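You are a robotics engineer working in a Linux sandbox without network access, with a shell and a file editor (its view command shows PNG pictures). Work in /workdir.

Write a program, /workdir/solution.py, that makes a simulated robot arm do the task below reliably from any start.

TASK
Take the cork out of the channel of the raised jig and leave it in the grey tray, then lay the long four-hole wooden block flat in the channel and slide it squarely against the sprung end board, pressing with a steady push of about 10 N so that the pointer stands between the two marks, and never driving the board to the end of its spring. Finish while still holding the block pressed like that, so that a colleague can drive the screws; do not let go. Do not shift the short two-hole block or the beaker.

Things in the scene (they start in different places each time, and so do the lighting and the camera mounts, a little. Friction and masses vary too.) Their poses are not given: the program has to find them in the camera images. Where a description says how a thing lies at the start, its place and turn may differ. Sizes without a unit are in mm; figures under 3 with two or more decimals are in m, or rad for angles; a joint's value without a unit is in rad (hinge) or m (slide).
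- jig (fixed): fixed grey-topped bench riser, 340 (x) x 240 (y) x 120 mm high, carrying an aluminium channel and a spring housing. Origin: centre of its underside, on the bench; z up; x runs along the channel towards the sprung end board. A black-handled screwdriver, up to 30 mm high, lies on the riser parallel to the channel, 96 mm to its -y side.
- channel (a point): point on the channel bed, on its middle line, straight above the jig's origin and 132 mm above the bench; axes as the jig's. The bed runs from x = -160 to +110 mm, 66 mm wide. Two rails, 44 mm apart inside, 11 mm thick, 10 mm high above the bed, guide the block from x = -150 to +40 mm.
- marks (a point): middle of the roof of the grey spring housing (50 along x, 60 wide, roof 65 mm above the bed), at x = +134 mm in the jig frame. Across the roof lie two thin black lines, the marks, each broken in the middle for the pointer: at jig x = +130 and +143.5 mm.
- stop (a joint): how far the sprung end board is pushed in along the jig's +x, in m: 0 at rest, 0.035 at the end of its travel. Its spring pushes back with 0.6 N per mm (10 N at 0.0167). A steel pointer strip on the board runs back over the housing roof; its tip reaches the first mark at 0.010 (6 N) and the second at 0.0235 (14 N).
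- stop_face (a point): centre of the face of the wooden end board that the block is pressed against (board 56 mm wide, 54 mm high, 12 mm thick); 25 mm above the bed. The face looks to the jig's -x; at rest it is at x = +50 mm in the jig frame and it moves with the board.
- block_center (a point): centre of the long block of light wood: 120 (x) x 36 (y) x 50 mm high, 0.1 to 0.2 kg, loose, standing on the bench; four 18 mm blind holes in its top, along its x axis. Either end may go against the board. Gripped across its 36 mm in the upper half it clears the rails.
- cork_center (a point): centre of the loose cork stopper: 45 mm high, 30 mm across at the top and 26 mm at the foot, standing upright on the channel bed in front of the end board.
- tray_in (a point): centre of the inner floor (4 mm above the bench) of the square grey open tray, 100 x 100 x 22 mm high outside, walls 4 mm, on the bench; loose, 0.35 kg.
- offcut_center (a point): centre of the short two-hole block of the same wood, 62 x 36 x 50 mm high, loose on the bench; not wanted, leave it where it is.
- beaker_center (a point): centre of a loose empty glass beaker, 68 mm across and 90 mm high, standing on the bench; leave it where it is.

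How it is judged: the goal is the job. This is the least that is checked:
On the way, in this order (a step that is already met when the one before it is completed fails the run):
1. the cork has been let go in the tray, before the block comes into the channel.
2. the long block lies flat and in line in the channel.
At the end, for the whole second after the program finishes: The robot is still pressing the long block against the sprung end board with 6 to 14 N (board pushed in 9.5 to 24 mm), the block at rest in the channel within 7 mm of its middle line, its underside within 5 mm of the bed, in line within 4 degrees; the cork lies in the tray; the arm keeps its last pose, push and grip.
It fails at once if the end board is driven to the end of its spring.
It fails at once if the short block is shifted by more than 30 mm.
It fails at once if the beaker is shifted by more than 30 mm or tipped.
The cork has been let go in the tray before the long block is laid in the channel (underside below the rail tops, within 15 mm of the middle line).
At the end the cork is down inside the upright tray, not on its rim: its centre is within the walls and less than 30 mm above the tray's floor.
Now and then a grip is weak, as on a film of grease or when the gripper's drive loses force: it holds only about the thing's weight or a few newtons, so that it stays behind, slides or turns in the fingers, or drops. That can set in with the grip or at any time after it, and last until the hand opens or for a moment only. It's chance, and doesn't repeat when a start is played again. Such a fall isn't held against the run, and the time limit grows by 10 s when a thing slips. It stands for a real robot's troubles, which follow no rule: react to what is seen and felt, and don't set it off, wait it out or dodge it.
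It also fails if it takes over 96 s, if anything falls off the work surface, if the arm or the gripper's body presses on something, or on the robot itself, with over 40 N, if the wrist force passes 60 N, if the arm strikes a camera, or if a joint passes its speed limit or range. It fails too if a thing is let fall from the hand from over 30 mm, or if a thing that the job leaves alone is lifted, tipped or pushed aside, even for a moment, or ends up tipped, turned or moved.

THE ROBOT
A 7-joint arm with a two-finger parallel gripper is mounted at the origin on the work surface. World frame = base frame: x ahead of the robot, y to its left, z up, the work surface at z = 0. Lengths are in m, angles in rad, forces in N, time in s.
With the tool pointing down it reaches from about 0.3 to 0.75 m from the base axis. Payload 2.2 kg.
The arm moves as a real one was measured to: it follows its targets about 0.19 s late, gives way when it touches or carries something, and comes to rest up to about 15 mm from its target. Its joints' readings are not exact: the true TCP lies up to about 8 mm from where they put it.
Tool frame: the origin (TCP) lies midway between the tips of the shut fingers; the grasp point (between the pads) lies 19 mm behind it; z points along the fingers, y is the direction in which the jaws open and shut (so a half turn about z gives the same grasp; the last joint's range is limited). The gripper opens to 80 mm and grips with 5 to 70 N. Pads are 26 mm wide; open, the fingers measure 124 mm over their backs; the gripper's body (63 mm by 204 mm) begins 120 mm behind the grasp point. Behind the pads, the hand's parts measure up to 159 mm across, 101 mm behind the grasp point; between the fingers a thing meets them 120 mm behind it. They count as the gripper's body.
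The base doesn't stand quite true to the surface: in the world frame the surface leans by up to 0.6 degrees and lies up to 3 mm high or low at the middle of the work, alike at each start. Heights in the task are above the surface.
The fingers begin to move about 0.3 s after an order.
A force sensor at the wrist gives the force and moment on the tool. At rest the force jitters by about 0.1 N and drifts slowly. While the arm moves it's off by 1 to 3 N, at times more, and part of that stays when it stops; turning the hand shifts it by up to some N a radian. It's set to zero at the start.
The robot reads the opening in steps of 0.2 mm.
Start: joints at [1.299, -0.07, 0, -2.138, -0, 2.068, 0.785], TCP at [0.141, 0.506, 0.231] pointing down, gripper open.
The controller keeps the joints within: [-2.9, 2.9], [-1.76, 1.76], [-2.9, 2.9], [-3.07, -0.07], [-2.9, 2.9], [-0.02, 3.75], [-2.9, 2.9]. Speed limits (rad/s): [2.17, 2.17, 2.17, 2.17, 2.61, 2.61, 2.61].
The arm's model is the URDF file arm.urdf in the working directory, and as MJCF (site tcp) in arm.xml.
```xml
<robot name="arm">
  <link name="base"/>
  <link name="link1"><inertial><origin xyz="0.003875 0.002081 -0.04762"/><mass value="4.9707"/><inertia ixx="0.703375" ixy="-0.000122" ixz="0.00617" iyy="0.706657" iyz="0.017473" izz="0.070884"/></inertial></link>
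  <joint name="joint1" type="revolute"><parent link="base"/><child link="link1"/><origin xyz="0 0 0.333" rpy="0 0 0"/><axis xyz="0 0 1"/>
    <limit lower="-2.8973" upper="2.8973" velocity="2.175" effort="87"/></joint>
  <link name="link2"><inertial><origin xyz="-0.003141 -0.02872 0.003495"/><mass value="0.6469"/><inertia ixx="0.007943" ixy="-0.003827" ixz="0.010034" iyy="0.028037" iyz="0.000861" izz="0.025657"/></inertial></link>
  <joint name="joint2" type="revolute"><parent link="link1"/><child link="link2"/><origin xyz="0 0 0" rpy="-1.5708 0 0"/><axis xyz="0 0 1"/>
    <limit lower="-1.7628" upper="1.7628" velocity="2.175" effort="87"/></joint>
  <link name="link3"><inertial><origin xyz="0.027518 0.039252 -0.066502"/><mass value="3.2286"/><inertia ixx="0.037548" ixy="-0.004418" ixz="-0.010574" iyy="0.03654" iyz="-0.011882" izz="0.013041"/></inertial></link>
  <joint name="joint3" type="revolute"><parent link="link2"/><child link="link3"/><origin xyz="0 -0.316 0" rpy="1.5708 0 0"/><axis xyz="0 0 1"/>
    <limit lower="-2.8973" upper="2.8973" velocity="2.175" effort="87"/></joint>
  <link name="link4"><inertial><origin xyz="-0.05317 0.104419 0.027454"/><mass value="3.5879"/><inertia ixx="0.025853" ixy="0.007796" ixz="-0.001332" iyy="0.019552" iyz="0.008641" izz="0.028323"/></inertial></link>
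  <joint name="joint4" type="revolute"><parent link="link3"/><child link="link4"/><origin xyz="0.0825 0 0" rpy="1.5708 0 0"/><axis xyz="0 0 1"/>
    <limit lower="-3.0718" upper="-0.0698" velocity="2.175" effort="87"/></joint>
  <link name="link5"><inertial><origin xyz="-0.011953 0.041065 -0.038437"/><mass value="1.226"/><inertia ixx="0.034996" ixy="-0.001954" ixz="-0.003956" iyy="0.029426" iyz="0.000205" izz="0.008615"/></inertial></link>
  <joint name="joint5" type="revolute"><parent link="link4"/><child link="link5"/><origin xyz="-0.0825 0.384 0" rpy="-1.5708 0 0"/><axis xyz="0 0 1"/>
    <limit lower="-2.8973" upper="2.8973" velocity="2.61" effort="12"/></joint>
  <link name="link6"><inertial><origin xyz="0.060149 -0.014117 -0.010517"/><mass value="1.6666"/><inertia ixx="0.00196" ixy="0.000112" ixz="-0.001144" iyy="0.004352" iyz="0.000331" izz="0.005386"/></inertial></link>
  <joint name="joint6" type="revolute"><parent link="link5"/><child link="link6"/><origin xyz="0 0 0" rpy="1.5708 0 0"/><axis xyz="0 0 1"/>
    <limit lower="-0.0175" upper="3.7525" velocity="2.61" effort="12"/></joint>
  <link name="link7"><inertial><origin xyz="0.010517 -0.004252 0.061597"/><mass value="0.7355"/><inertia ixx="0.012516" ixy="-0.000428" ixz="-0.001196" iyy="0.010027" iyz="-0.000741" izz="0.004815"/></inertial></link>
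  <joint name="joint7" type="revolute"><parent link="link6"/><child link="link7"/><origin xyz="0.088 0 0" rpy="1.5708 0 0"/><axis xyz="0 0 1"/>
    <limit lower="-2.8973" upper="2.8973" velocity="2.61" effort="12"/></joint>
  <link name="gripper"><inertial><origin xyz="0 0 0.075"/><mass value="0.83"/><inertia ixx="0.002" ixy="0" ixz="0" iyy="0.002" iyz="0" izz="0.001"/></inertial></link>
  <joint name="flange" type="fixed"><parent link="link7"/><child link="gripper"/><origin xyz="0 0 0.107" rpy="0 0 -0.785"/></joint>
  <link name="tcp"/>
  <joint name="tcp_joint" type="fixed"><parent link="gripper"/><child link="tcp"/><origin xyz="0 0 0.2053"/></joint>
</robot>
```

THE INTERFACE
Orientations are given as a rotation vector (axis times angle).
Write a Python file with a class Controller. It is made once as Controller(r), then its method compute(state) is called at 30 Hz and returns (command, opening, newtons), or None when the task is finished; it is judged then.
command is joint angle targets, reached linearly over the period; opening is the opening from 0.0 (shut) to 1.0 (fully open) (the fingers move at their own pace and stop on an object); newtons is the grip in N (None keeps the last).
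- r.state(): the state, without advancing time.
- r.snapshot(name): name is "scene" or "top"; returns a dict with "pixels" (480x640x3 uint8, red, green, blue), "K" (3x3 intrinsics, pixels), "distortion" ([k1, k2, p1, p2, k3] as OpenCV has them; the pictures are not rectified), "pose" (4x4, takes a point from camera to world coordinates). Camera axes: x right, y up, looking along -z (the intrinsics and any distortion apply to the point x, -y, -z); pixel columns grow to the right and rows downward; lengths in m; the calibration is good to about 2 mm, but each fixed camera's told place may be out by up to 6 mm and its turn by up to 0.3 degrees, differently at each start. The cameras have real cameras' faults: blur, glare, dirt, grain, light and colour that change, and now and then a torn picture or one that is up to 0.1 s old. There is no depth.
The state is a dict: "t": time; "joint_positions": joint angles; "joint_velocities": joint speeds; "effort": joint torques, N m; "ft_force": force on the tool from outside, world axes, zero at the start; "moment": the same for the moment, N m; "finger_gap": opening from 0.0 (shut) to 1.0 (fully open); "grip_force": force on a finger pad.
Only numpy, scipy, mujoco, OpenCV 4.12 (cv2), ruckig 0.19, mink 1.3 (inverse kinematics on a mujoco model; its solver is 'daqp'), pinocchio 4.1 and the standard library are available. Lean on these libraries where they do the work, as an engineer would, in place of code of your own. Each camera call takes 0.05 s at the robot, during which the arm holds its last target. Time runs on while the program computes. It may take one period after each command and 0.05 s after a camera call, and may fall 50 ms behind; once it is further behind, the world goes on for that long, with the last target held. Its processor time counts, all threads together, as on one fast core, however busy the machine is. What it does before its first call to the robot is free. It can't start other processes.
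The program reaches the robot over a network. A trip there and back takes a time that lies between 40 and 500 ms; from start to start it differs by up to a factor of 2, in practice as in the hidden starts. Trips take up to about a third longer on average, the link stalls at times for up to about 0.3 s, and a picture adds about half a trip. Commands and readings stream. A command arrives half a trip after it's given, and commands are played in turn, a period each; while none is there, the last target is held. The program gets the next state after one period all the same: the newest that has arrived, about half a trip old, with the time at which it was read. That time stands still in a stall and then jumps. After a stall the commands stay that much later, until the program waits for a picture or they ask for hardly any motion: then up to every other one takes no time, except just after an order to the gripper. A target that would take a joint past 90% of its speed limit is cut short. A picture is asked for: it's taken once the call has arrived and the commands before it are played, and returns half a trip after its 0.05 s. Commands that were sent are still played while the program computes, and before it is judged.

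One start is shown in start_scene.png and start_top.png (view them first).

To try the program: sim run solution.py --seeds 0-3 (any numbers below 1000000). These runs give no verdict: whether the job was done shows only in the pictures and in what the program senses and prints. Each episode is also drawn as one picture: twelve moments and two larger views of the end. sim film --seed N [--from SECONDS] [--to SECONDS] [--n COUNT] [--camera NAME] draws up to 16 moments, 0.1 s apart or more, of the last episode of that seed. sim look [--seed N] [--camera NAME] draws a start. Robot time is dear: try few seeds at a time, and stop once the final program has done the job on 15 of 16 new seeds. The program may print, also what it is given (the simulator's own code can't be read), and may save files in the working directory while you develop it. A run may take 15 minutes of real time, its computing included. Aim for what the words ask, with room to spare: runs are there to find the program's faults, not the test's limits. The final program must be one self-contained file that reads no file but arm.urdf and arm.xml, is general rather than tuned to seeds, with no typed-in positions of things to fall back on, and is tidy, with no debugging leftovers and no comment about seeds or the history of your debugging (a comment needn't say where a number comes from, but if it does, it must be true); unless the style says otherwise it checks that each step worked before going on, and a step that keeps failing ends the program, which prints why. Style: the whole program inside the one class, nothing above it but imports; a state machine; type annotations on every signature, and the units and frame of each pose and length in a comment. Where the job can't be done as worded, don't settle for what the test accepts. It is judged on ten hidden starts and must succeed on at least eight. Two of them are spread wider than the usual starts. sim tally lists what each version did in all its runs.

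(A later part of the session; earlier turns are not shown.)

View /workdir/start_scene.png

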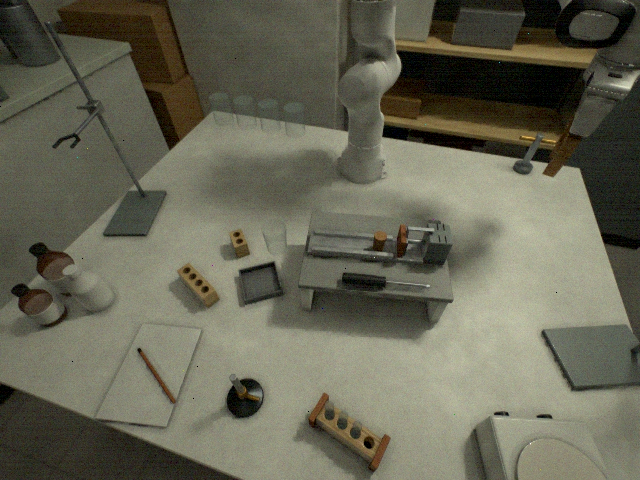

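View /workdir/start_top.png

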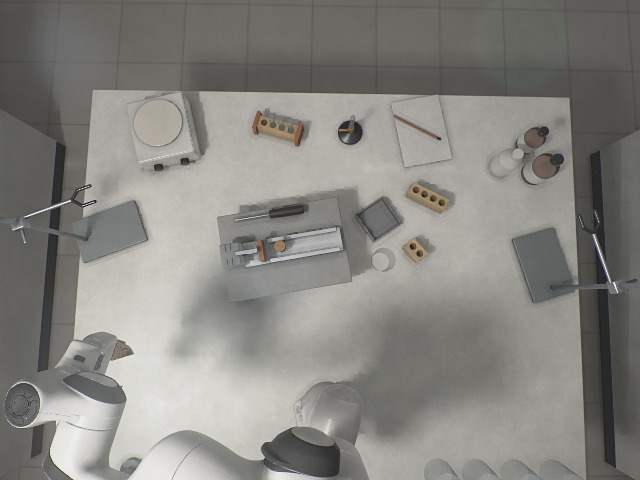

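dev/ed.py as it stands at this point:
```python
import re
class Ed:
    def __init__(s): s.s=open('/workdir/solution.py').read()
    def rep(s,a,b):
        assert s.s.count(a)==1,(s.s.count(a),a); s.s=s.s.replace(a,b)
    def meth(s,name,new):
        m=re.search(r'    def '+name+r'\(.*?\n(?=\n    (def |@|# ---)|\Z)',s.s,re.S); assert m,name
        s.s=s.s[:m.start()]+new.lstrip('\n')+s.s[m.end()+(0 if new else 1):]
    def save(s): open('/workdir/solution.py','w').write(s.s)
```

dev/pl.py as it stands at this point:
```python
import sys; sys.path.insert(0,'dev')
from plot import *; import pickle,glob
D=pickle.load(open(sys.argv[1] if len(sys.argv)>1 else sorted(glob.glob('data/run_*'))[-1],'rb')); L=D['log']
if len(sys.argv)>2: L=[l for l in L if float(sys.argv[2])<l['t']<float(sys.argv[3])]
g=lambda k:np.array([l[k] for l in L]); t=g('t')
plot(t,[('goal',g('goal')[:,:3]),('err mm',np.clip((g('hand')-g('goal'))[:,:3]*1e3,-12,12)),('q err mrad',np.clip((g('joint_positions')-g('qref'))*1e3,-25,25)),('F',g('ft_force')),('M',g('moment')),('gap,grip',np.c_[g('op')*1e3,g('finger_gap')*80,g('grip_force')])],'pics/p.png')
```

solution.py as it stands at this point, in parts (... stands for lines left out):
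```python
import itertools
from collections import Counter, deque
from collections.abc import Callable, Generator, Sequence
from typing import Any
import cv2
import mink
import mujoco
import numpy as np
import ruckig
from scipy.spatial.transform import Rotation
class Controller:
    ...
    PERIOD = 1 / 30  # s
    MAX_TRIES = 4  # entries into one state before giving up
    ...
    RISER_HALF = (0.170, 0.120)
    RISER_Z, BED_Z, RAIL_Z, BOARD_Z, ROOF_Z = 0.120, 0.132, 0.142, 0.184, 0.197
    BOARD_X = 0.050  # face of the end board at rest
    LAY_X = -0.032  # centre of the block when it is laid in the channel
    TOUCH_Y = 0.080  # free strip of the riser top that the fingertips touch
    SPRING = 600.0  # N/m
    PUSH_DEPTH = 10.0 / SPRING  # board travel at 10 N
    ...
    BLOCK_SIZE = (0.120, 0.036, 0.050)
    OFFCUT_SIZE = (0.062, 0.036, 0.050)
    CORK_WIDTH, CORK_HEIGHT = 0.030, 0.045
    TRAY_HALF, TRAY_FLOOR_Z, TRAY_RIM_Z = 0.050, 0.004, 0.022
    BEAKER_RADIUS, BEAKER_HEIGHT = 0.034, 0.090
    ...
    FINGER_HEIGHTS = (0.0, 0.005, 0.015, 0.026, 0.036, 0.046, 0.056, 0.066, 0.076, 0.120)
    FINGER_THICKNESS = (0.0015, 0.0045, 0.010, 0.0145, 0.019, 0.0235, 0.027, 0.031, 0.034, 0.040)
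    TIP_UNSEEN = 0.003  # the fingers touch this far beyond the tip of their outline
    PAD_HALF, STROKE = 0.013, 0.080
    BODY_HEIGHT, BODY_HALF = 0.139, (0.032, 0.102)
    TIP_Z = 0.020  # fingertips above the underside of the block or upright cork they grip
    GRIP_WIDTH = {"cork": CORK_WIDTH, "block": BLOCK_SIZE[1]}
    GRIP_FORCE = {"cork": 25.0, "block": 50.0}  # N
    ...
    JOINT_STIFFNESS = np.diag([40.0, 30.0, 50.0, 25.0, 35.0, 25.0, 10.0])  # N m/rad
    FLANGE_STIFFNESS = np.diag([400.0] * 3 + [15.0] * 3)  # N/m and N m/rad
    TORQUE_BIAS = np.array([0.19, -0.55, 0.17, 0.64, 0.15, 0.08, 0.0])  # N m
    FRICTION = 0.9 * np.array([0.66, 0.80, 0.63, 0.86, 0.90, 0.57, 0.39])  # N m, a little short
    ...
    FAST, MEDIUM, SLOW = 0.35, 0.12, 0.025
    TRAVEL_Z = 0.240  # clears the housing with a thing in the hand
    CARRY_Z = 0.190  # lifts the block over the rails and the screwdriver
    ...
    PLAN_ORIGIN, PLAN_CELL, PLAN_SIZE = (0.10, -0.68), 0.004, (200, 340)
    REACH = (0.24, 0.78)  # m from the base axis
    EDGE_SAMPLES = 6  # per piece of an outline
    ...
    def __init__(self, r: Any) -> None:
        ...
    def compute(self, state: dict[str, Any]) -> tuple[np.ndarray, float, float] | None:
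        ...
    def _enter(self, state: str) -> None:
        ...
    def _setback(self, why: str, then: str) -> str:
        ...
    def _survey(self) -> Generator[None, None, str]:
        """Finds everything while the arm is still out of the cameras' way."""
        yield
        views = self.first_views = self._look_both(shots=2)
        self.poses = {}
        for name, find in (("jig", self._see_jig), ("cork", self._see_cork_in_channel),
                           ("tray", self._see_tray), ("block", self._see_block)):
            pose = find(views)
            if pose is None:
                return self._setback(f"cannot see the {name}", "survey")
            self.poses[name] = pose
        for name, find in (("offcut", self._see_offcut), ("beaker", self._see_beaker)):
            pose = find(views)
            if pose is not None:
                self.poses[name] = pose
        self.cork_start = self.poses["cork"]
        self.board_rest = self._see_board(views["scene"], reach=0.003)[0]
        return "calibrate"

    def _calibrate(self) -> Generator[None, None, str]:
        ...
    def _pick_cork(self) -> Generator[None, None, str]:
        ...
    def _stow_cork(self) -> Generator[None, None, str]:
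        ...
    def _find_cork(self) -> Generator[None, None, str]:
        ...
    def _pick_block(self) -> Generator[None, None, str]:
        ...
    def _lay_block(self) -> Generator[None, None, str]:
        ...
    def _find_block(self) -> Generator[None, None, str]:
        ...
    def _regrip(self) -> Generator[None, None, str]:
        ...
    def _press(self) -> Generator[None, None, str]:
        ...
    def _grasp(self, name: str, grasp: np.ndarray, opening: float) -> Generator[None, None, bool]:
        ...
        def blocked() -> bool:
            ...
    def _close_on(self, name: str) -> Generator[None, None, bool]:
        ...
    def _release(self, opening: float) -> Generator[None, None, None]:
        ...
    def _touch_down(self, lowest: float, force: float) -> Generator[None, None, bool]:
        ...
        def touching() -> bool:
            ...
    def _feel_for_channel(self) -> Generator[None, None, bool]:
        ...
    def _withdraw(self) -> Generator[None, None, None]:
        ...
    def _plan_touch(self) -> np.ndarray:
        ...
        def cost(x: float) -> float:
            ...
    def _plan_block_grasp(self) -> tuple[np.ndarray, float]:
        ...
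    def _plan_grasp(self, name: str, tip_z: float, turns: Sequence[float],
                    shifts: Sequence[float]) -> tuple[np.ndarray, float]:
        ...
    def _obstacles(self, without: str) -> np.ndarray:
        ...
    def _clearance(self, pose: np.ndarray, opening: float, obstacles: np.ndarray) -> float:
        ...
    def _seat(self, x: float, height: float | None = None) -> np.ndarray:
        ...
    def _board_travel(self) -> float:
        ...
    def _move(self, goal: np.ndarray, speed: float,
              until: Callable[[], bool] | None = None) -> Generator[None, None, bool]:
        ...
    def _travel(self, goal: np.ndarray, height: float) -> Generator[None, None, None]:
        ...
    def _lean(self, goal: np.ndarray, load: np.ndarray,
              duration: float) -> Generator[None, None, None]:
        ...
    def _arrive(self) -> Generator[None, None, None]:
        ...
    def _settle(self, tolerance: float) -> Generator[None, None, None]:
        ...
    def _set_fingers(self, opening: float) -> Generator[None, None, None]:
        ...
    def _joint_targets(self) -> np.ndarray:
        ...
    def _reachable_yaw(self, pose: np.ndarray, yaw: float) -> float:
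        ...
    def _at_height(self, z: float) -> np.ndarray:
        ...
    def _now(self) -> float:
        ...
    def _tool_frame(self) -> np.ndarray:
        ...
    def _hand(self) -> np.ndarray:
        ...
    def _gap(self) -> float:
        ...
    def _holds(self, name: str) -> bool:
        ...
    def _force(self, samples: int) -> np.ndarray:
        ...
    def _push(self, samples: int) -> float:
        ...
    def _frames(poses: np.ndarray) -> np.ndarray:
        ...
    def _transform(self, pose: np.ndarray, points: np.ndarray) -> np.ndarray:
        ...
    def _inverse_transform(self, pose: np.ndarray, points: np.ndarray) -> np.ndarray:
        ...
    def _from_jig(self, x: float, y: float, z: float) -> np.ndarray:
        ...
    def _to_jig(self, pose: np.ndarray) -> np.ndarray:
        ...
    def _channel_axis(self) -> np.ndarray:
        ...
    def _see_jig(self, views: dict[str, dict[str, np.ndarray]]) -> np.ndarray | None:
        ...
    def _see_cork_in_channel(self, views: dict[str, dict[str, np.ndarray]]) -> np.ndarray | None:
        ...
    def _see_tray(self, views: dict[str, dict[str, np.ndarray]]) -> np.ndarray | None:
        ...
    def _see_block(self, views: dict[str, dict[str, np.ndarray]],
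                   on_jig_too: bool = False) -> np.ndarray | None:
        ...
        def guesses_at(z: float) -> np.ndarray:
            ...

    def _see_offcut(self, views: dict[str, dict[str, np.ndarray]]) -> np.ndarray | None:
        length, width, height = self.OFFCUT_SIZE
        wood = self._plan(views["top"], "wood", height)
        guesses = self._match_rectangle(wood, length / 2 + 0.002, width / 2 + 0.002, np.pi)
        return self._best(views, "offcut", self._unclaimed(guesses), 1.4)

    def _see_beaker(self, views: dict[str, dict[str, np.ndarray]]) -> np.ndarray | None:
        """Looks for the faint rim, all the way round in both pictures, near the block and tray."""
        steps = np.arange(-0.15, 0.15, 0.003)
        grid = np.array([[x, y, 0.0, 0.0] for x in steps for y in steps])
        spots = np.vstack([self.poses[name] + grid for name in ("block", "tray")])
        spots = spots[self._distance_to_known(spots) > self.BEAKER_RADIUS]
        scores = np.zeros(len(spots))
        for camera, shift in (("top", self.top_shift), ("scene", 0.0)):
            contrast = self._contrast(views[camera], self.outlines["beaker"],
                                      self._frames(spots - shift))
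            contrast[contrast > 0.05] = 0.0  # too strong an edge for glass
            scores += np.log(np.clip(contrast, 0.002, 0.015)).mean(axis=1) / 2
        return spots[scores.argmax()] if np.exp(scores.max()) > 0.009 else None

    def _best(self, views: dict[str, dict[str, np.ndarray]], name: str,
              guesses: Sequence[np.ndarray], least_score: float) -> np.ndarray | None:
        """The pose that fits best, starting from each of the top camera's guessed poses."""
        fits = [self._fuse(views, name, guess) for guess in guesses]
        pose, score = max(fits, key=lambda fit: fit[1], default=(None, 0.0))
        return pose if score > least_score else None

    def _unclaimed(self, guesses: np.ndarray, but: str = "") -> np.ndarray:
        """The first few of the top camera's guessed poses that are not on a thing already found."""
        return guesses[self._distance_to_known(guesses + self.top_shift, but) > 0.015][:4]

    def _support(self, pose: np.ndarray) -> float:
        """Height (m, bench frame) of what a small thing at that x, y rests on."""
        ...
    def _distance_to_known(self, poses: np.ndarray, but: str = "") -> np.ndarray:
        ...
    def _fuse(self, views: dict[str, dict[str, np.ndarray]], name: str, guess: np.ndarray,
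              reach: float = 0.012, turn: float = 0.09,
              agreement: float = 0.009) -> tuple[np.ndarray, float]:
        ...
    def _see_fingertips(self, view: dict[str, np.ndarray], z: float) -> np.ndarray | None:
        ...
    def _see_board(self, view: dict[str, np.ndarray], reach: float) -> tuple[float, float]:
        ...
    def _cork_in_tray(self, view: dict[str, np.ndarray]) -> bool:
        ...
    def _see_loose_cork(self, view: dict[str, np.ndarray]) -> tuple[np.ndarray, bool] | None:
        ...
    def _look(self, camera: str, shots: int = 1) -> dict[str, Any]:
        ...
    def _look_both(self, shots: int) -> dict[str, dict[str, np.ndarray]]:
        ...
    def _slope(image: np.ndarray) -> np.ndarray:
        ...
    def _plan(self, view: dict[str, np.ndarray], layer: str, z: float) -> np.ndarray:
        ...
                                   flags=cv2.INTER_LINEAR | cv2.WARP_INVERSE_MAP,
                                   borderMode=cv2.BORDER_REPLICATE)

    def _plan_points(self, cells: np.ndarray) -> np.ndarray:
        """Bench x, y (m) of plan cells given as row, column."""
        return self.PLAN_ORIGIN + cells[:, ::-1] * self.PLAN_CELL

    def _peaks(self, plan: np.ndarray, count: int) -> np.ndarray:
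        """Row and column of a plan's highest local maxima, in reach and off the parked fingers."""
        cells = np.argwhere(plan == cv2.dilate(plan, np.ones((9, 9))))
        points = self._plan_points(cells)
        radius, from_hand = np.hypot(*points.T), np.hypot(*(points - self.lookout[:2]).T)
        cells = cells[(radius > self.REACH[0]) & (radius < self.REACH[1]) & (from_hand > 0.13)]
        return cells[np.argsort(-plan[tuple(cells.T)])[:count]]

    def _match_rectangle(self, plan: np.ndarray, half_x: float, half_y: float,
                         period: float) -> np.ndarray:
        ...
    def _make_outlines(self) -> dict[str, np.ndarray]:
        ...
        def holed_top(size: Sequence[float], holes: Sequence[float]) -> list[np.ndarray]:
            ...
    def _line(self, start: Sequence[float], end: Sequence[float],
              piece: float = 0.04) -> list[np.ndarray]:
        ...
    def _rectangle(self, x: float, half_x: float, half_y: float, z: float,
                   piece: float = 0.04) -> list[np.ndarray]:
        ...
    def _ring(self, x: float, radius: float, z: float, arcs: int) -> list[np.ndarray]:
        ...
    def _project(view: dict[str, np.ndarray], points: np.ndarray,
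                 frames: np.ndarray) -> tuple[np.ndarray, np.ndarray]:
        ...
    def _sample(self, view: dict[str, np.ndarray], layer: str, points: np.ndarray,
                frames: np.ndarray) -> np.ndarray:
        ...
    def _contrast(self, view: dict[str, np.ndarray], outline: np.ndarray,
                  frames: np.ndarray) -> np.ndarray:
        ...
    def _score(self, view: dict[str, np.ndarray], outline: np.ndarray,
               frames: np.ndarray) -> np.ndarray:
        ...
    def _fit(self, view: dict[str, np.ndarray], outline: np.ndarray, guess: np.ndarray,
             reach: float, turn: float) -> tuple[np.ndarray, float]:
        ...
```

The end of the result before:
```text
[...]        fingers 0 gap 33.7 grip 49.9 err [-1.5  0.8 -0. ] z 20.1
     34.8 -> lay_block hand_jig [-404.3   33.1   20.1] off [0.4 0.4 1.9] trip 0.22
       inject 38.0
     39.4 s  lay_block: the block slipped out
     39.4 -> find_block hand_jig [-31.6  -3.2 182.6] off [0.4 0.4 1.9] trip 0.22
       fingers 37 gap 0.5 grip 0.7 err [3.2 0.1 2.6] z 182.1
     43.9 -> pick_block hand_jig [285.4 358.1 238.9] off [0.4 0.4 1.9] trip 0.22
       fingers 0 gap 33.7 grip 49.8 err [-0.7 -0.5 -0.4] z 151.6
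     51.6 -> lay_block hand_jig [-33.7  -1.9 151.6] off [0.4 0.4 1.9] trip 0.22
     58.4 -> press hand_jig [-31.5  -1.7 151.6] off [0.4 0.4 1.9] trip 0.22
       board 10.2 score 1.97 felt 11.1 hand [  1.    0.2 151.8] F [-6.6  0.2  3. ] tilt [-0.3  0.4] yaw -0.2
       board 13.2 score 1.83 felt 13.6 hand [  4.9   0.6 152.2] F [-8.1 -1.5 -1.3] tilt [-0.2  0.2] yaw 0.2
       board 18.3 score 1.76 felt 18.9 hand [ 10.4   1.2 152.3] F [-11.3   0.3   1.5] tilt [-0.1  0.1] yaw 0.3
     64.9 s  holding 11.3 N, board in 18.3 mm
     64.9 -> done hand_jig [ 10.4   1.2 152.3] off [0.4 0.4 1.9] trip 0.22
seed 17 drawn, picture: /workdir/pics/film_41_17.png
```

```bash
cd /workdir; python dev/pl.py data/run_1799222797013854574.pk 14 60
```

View /workdir/pics/p.png

View /workdir/pics/film_38_14.png

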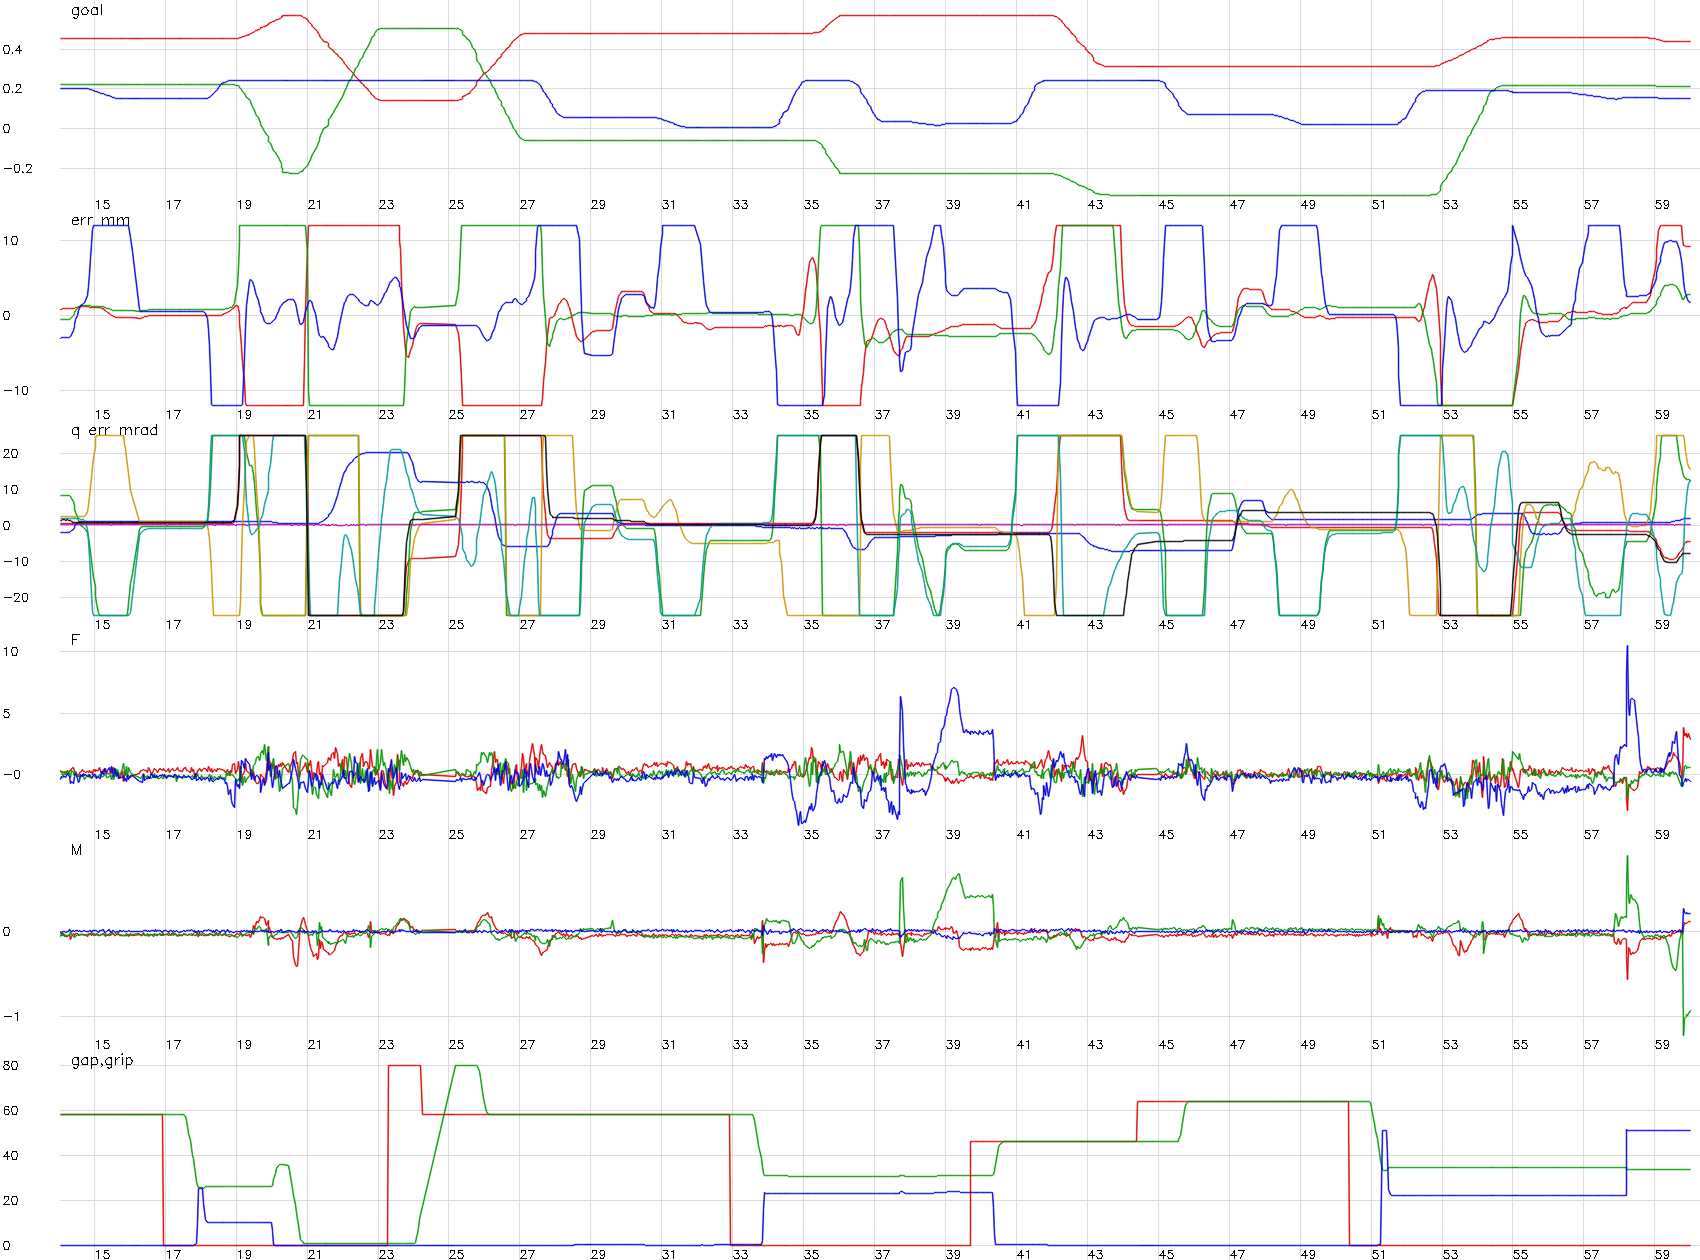

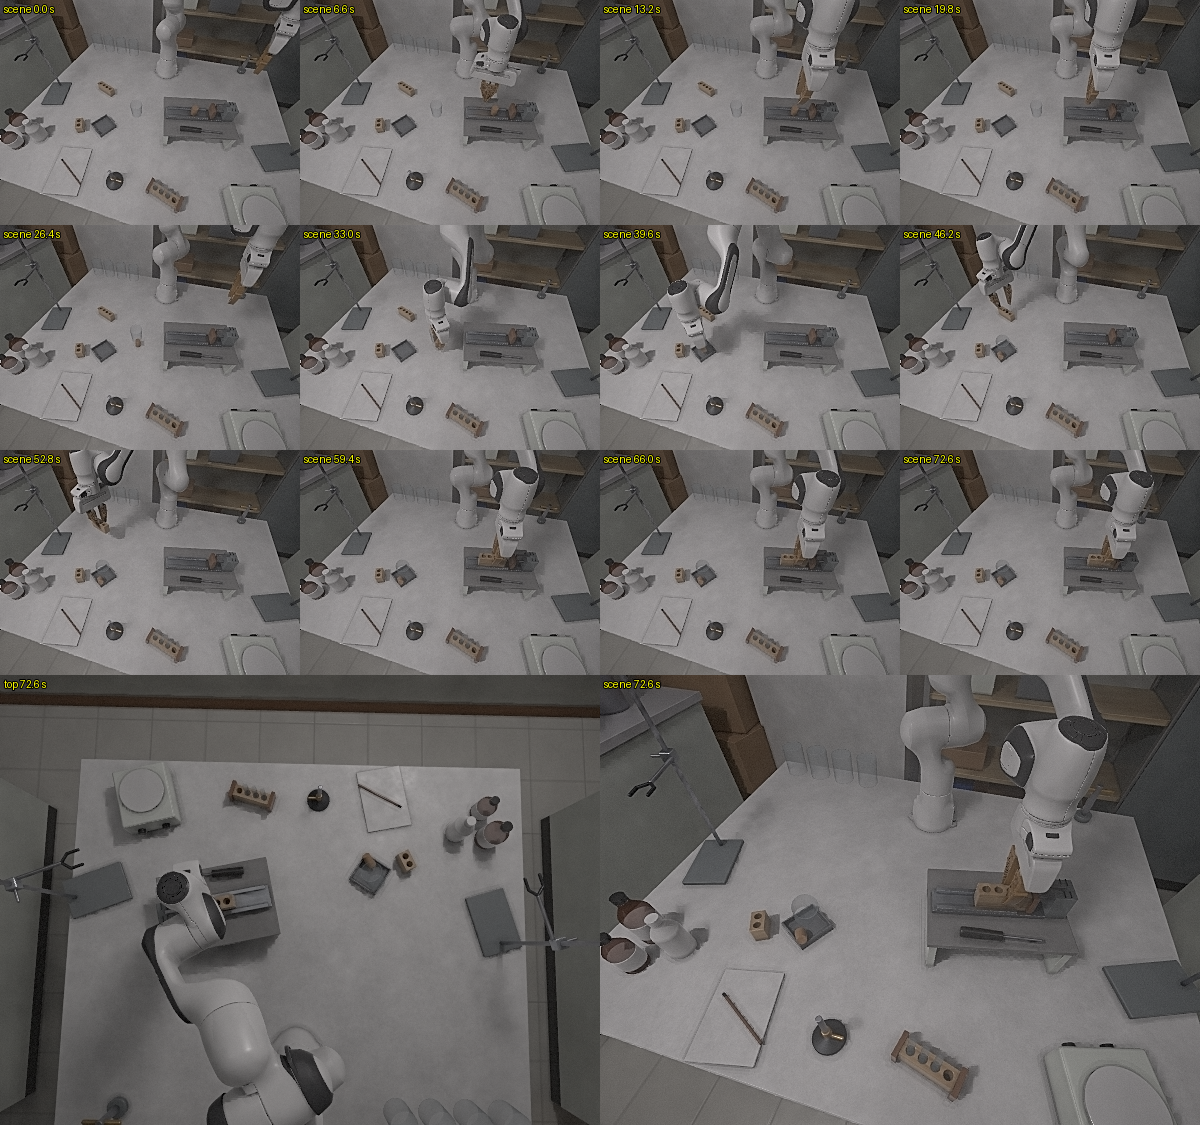

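```bash
cd /workdir; python - <<'E'
import glob,pickle,numpy as np
for f in sorted(glob.glob('data/run_*')):
    L=pickle.load(open(f,'rb'))['log']; out=[]
    for i,l in enumerate(L[40:],40):
        g=l['finger_gap']*80
        if all(m['op']==0 and 20<m['finger_gap']*80<40 for m in L[i-6:i+1]):
            want=25 if 'cork' in l['phase'] else 50
            if l['grip_force']<.8*want: out.append((round(l['t']),l['phase'],round(l['grip_force'])))
    print(f[-9:],sorted(set(out))[:6])
import sys; sys.path.insert(0,'dev')
from ed import Ed
e=Ed()
e.meth('_see_beaker','''
    def _see_beaker(self, views: dict[str, dict[str, np.ndarray]]) -> np.ndarray | None:
        """Looks for the faint rim: roughly all over the bench, then closely at the best spots."""
        def faint_rim(camera: str, spots: np.ndarray) -> np.ndarray:
            shift = self.top_shift if camera == "top" else 0.0
            contrast = self._contrast(views[camera], self.outlines["beaker"],
                                      self._frames(spots - shift))
            contrast[contrast > 0.05] = 0.0  # too strong an edge for glass
            return np.log(np.clip(contrast, 0.002, 0.015)).mean(axis=1)

        points = self._plan_points(np.argwhere(np.ones(self.PLAN_SIZE[::-1])))
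        spots = np.pad(points[self._in_reach(points)], ((0, 0), (0, 2)))
        spots = spots[self._distance_to_known(spots) > self.BEAKER_RADIUS]
        scores = np.concatenate([faint_rim("top", part) for part in np.array_split(spots, 8)])
        nudges = np.array([[x, y, 0, 0] for x in range(-3, 4) for y in range(-3, 4)]) * 0.002
        spots = spots[np.argsort(-scores)[:60]]
        around = (spots[:, None] + nudges).reshape(-1, 4)
        top, scene = (faint_rim(camera, around).reshape(len(spots), -1).max(axis=1)
                      for camera in ("top", "scene"))
        self.dbg=np.exp((top+scene).max()/2)
        return spots[np.argmax(top + scene)] if np.exp((top + scene).max() / 2) > 0.007 else None
''')
e.rep("""        points = self._plan_points(cells)
        radius, from_hand = np.hypot(*points.T), np.hypot(*(points - self.lookout[:2]).T)
        cells = cells[(radius > self.REACH[0]) & (radius < self.REACH[1]) & (from_hand > 0.13)]
""","""        cells = cells[self._in_reach(self._plan_points(cells))]
""")
e.rep("""Row and column of a plan's highest local maxima, in reach and off the parked fingers.""","Row and column of the highest local maxima of a plan.")
e.rep("    def _peaks(",'''    def _in_reach(self, points: np.ndarray) -> np.ndarray:
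        """Which bench x, y (m) the arm can reach, leaving out where the parked fingers show."""
        radius, from_hand = np.hypot(*points.T), np.hypot(*(points - self.lookout[:2]).T)
        return (radius > self.REACH[0]) & (radius < self.REACH[1]) & (from_hand > 0.13)

    def _peaks(''')
e.save()
E
sed -i "s/print(i,r,round(t,2),.*/print(i,r,round(t,2),round(c.dbg,4),c.poses.get('beaker'))/" dev/off.py; OMP_NUM_THREADS=1 python dev/off.py
```

View /workdir/pics/z.png

```text
612464.pk []
721344.pk []
724194.pk []
044038.pk []
884869.pk []
367456.pk [(4, 'calibrate', 0), (18, 'pick_cork', 10), (18, 'pick_cork', 11), (18, 'pick_cork', 19), (19, 'pick_cork', 10), (19, 'stow_cork', 6)]
089759.pk [(40, 'lay_block', 0), (40, 'lay_block', 1), (40, 'lay_block', 24), (41, 'lay_block', 0)]
003410.pk []
652910.pk []
923097.pk []
471661.pk []
546632.pk []
386122.pk []
511097.pk []
854574.pk [(18, 'stow_cork', 10), (18, 'stow_cork', 12), (18, 'stow_cork', 19), (19, 'stow_cork', 10), (20, 'stow_cork', 0), (20, 'stow_cork', 7)]
382798.pk [(4, 'calibrate', 0), (37, 'lay_block', 0), (37, 'lay_block', 13)]
628049.pk [(52, 'press', 2), (53, 'press', 0), (53, 'press', 1), (53, 'press', 2), (54, 'press', 1), (54, 'regrip', 1)]
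848260.pk [(39, 'lay_block', 0)]
0 calibrate 1.13 0.0129 [ 0.328 -0.184  0.     0.   ]
1 calibrate 1.1 0.0125 [ 0.424 -0.14   0.     0.   ]
2 calibrate 1.1 0.0137 [ 0.48 -0.08  0.    0.  ]
3 calibrate 1.07 0.0147 [ 0.472 -0.152  0.     0.   ]
4 calibrate 1.09 0.0128 [ 0.46  -0.092  0.     0.   ]
5 calibrate 1.1 0.0141 [ 0.448 -0.116  0.     0.   ]
6 calibrate 1.1 0.0127 [ 0.44  -0.132  0.     0.   ]
7 calibrate 1.16 0.0123 [ 0.468 -0.14   0.     0.   ]
8 calibrate 1.08 0.0138 [0.348 0.016 0.    0.   ]
9 calibrate 1.1 0.0126 [ 0.444 -0.076  0.     0.   ]
10 calibrate 1.11 0.0134 [ 0.44  -0.152  0.     0.   ]
11 calibrate 1.16 0.0099 [0.492 0.508 0.    0.   ]
12 calibrate 1.2 0.0145 [ 0.472 -0.136  0.     0.   ]
13 calibrate 1.1 0.0144 [ 0.476 -0.172  0.     0.   ]
14 calibrate 1.14 0.0136 [ 0.348 -0.644  0.     0.   ]
15 calibrate 1.06 0.011 [0.44  0.384 0.    0.   ]
16 calibrate 1.06 0.0102 [0.468 0.564 0.    0.   ]
17 calibrate 1.09 0.0148 [ 0.448 -0.08   0.     0.   ]
18 calibrate 1.11 0.013 [ 0.408 -0.152  0.     0.   ]
19 calibrate 1.1 0.0102 [ 0.428 -0.544  0.     0.   ]
```

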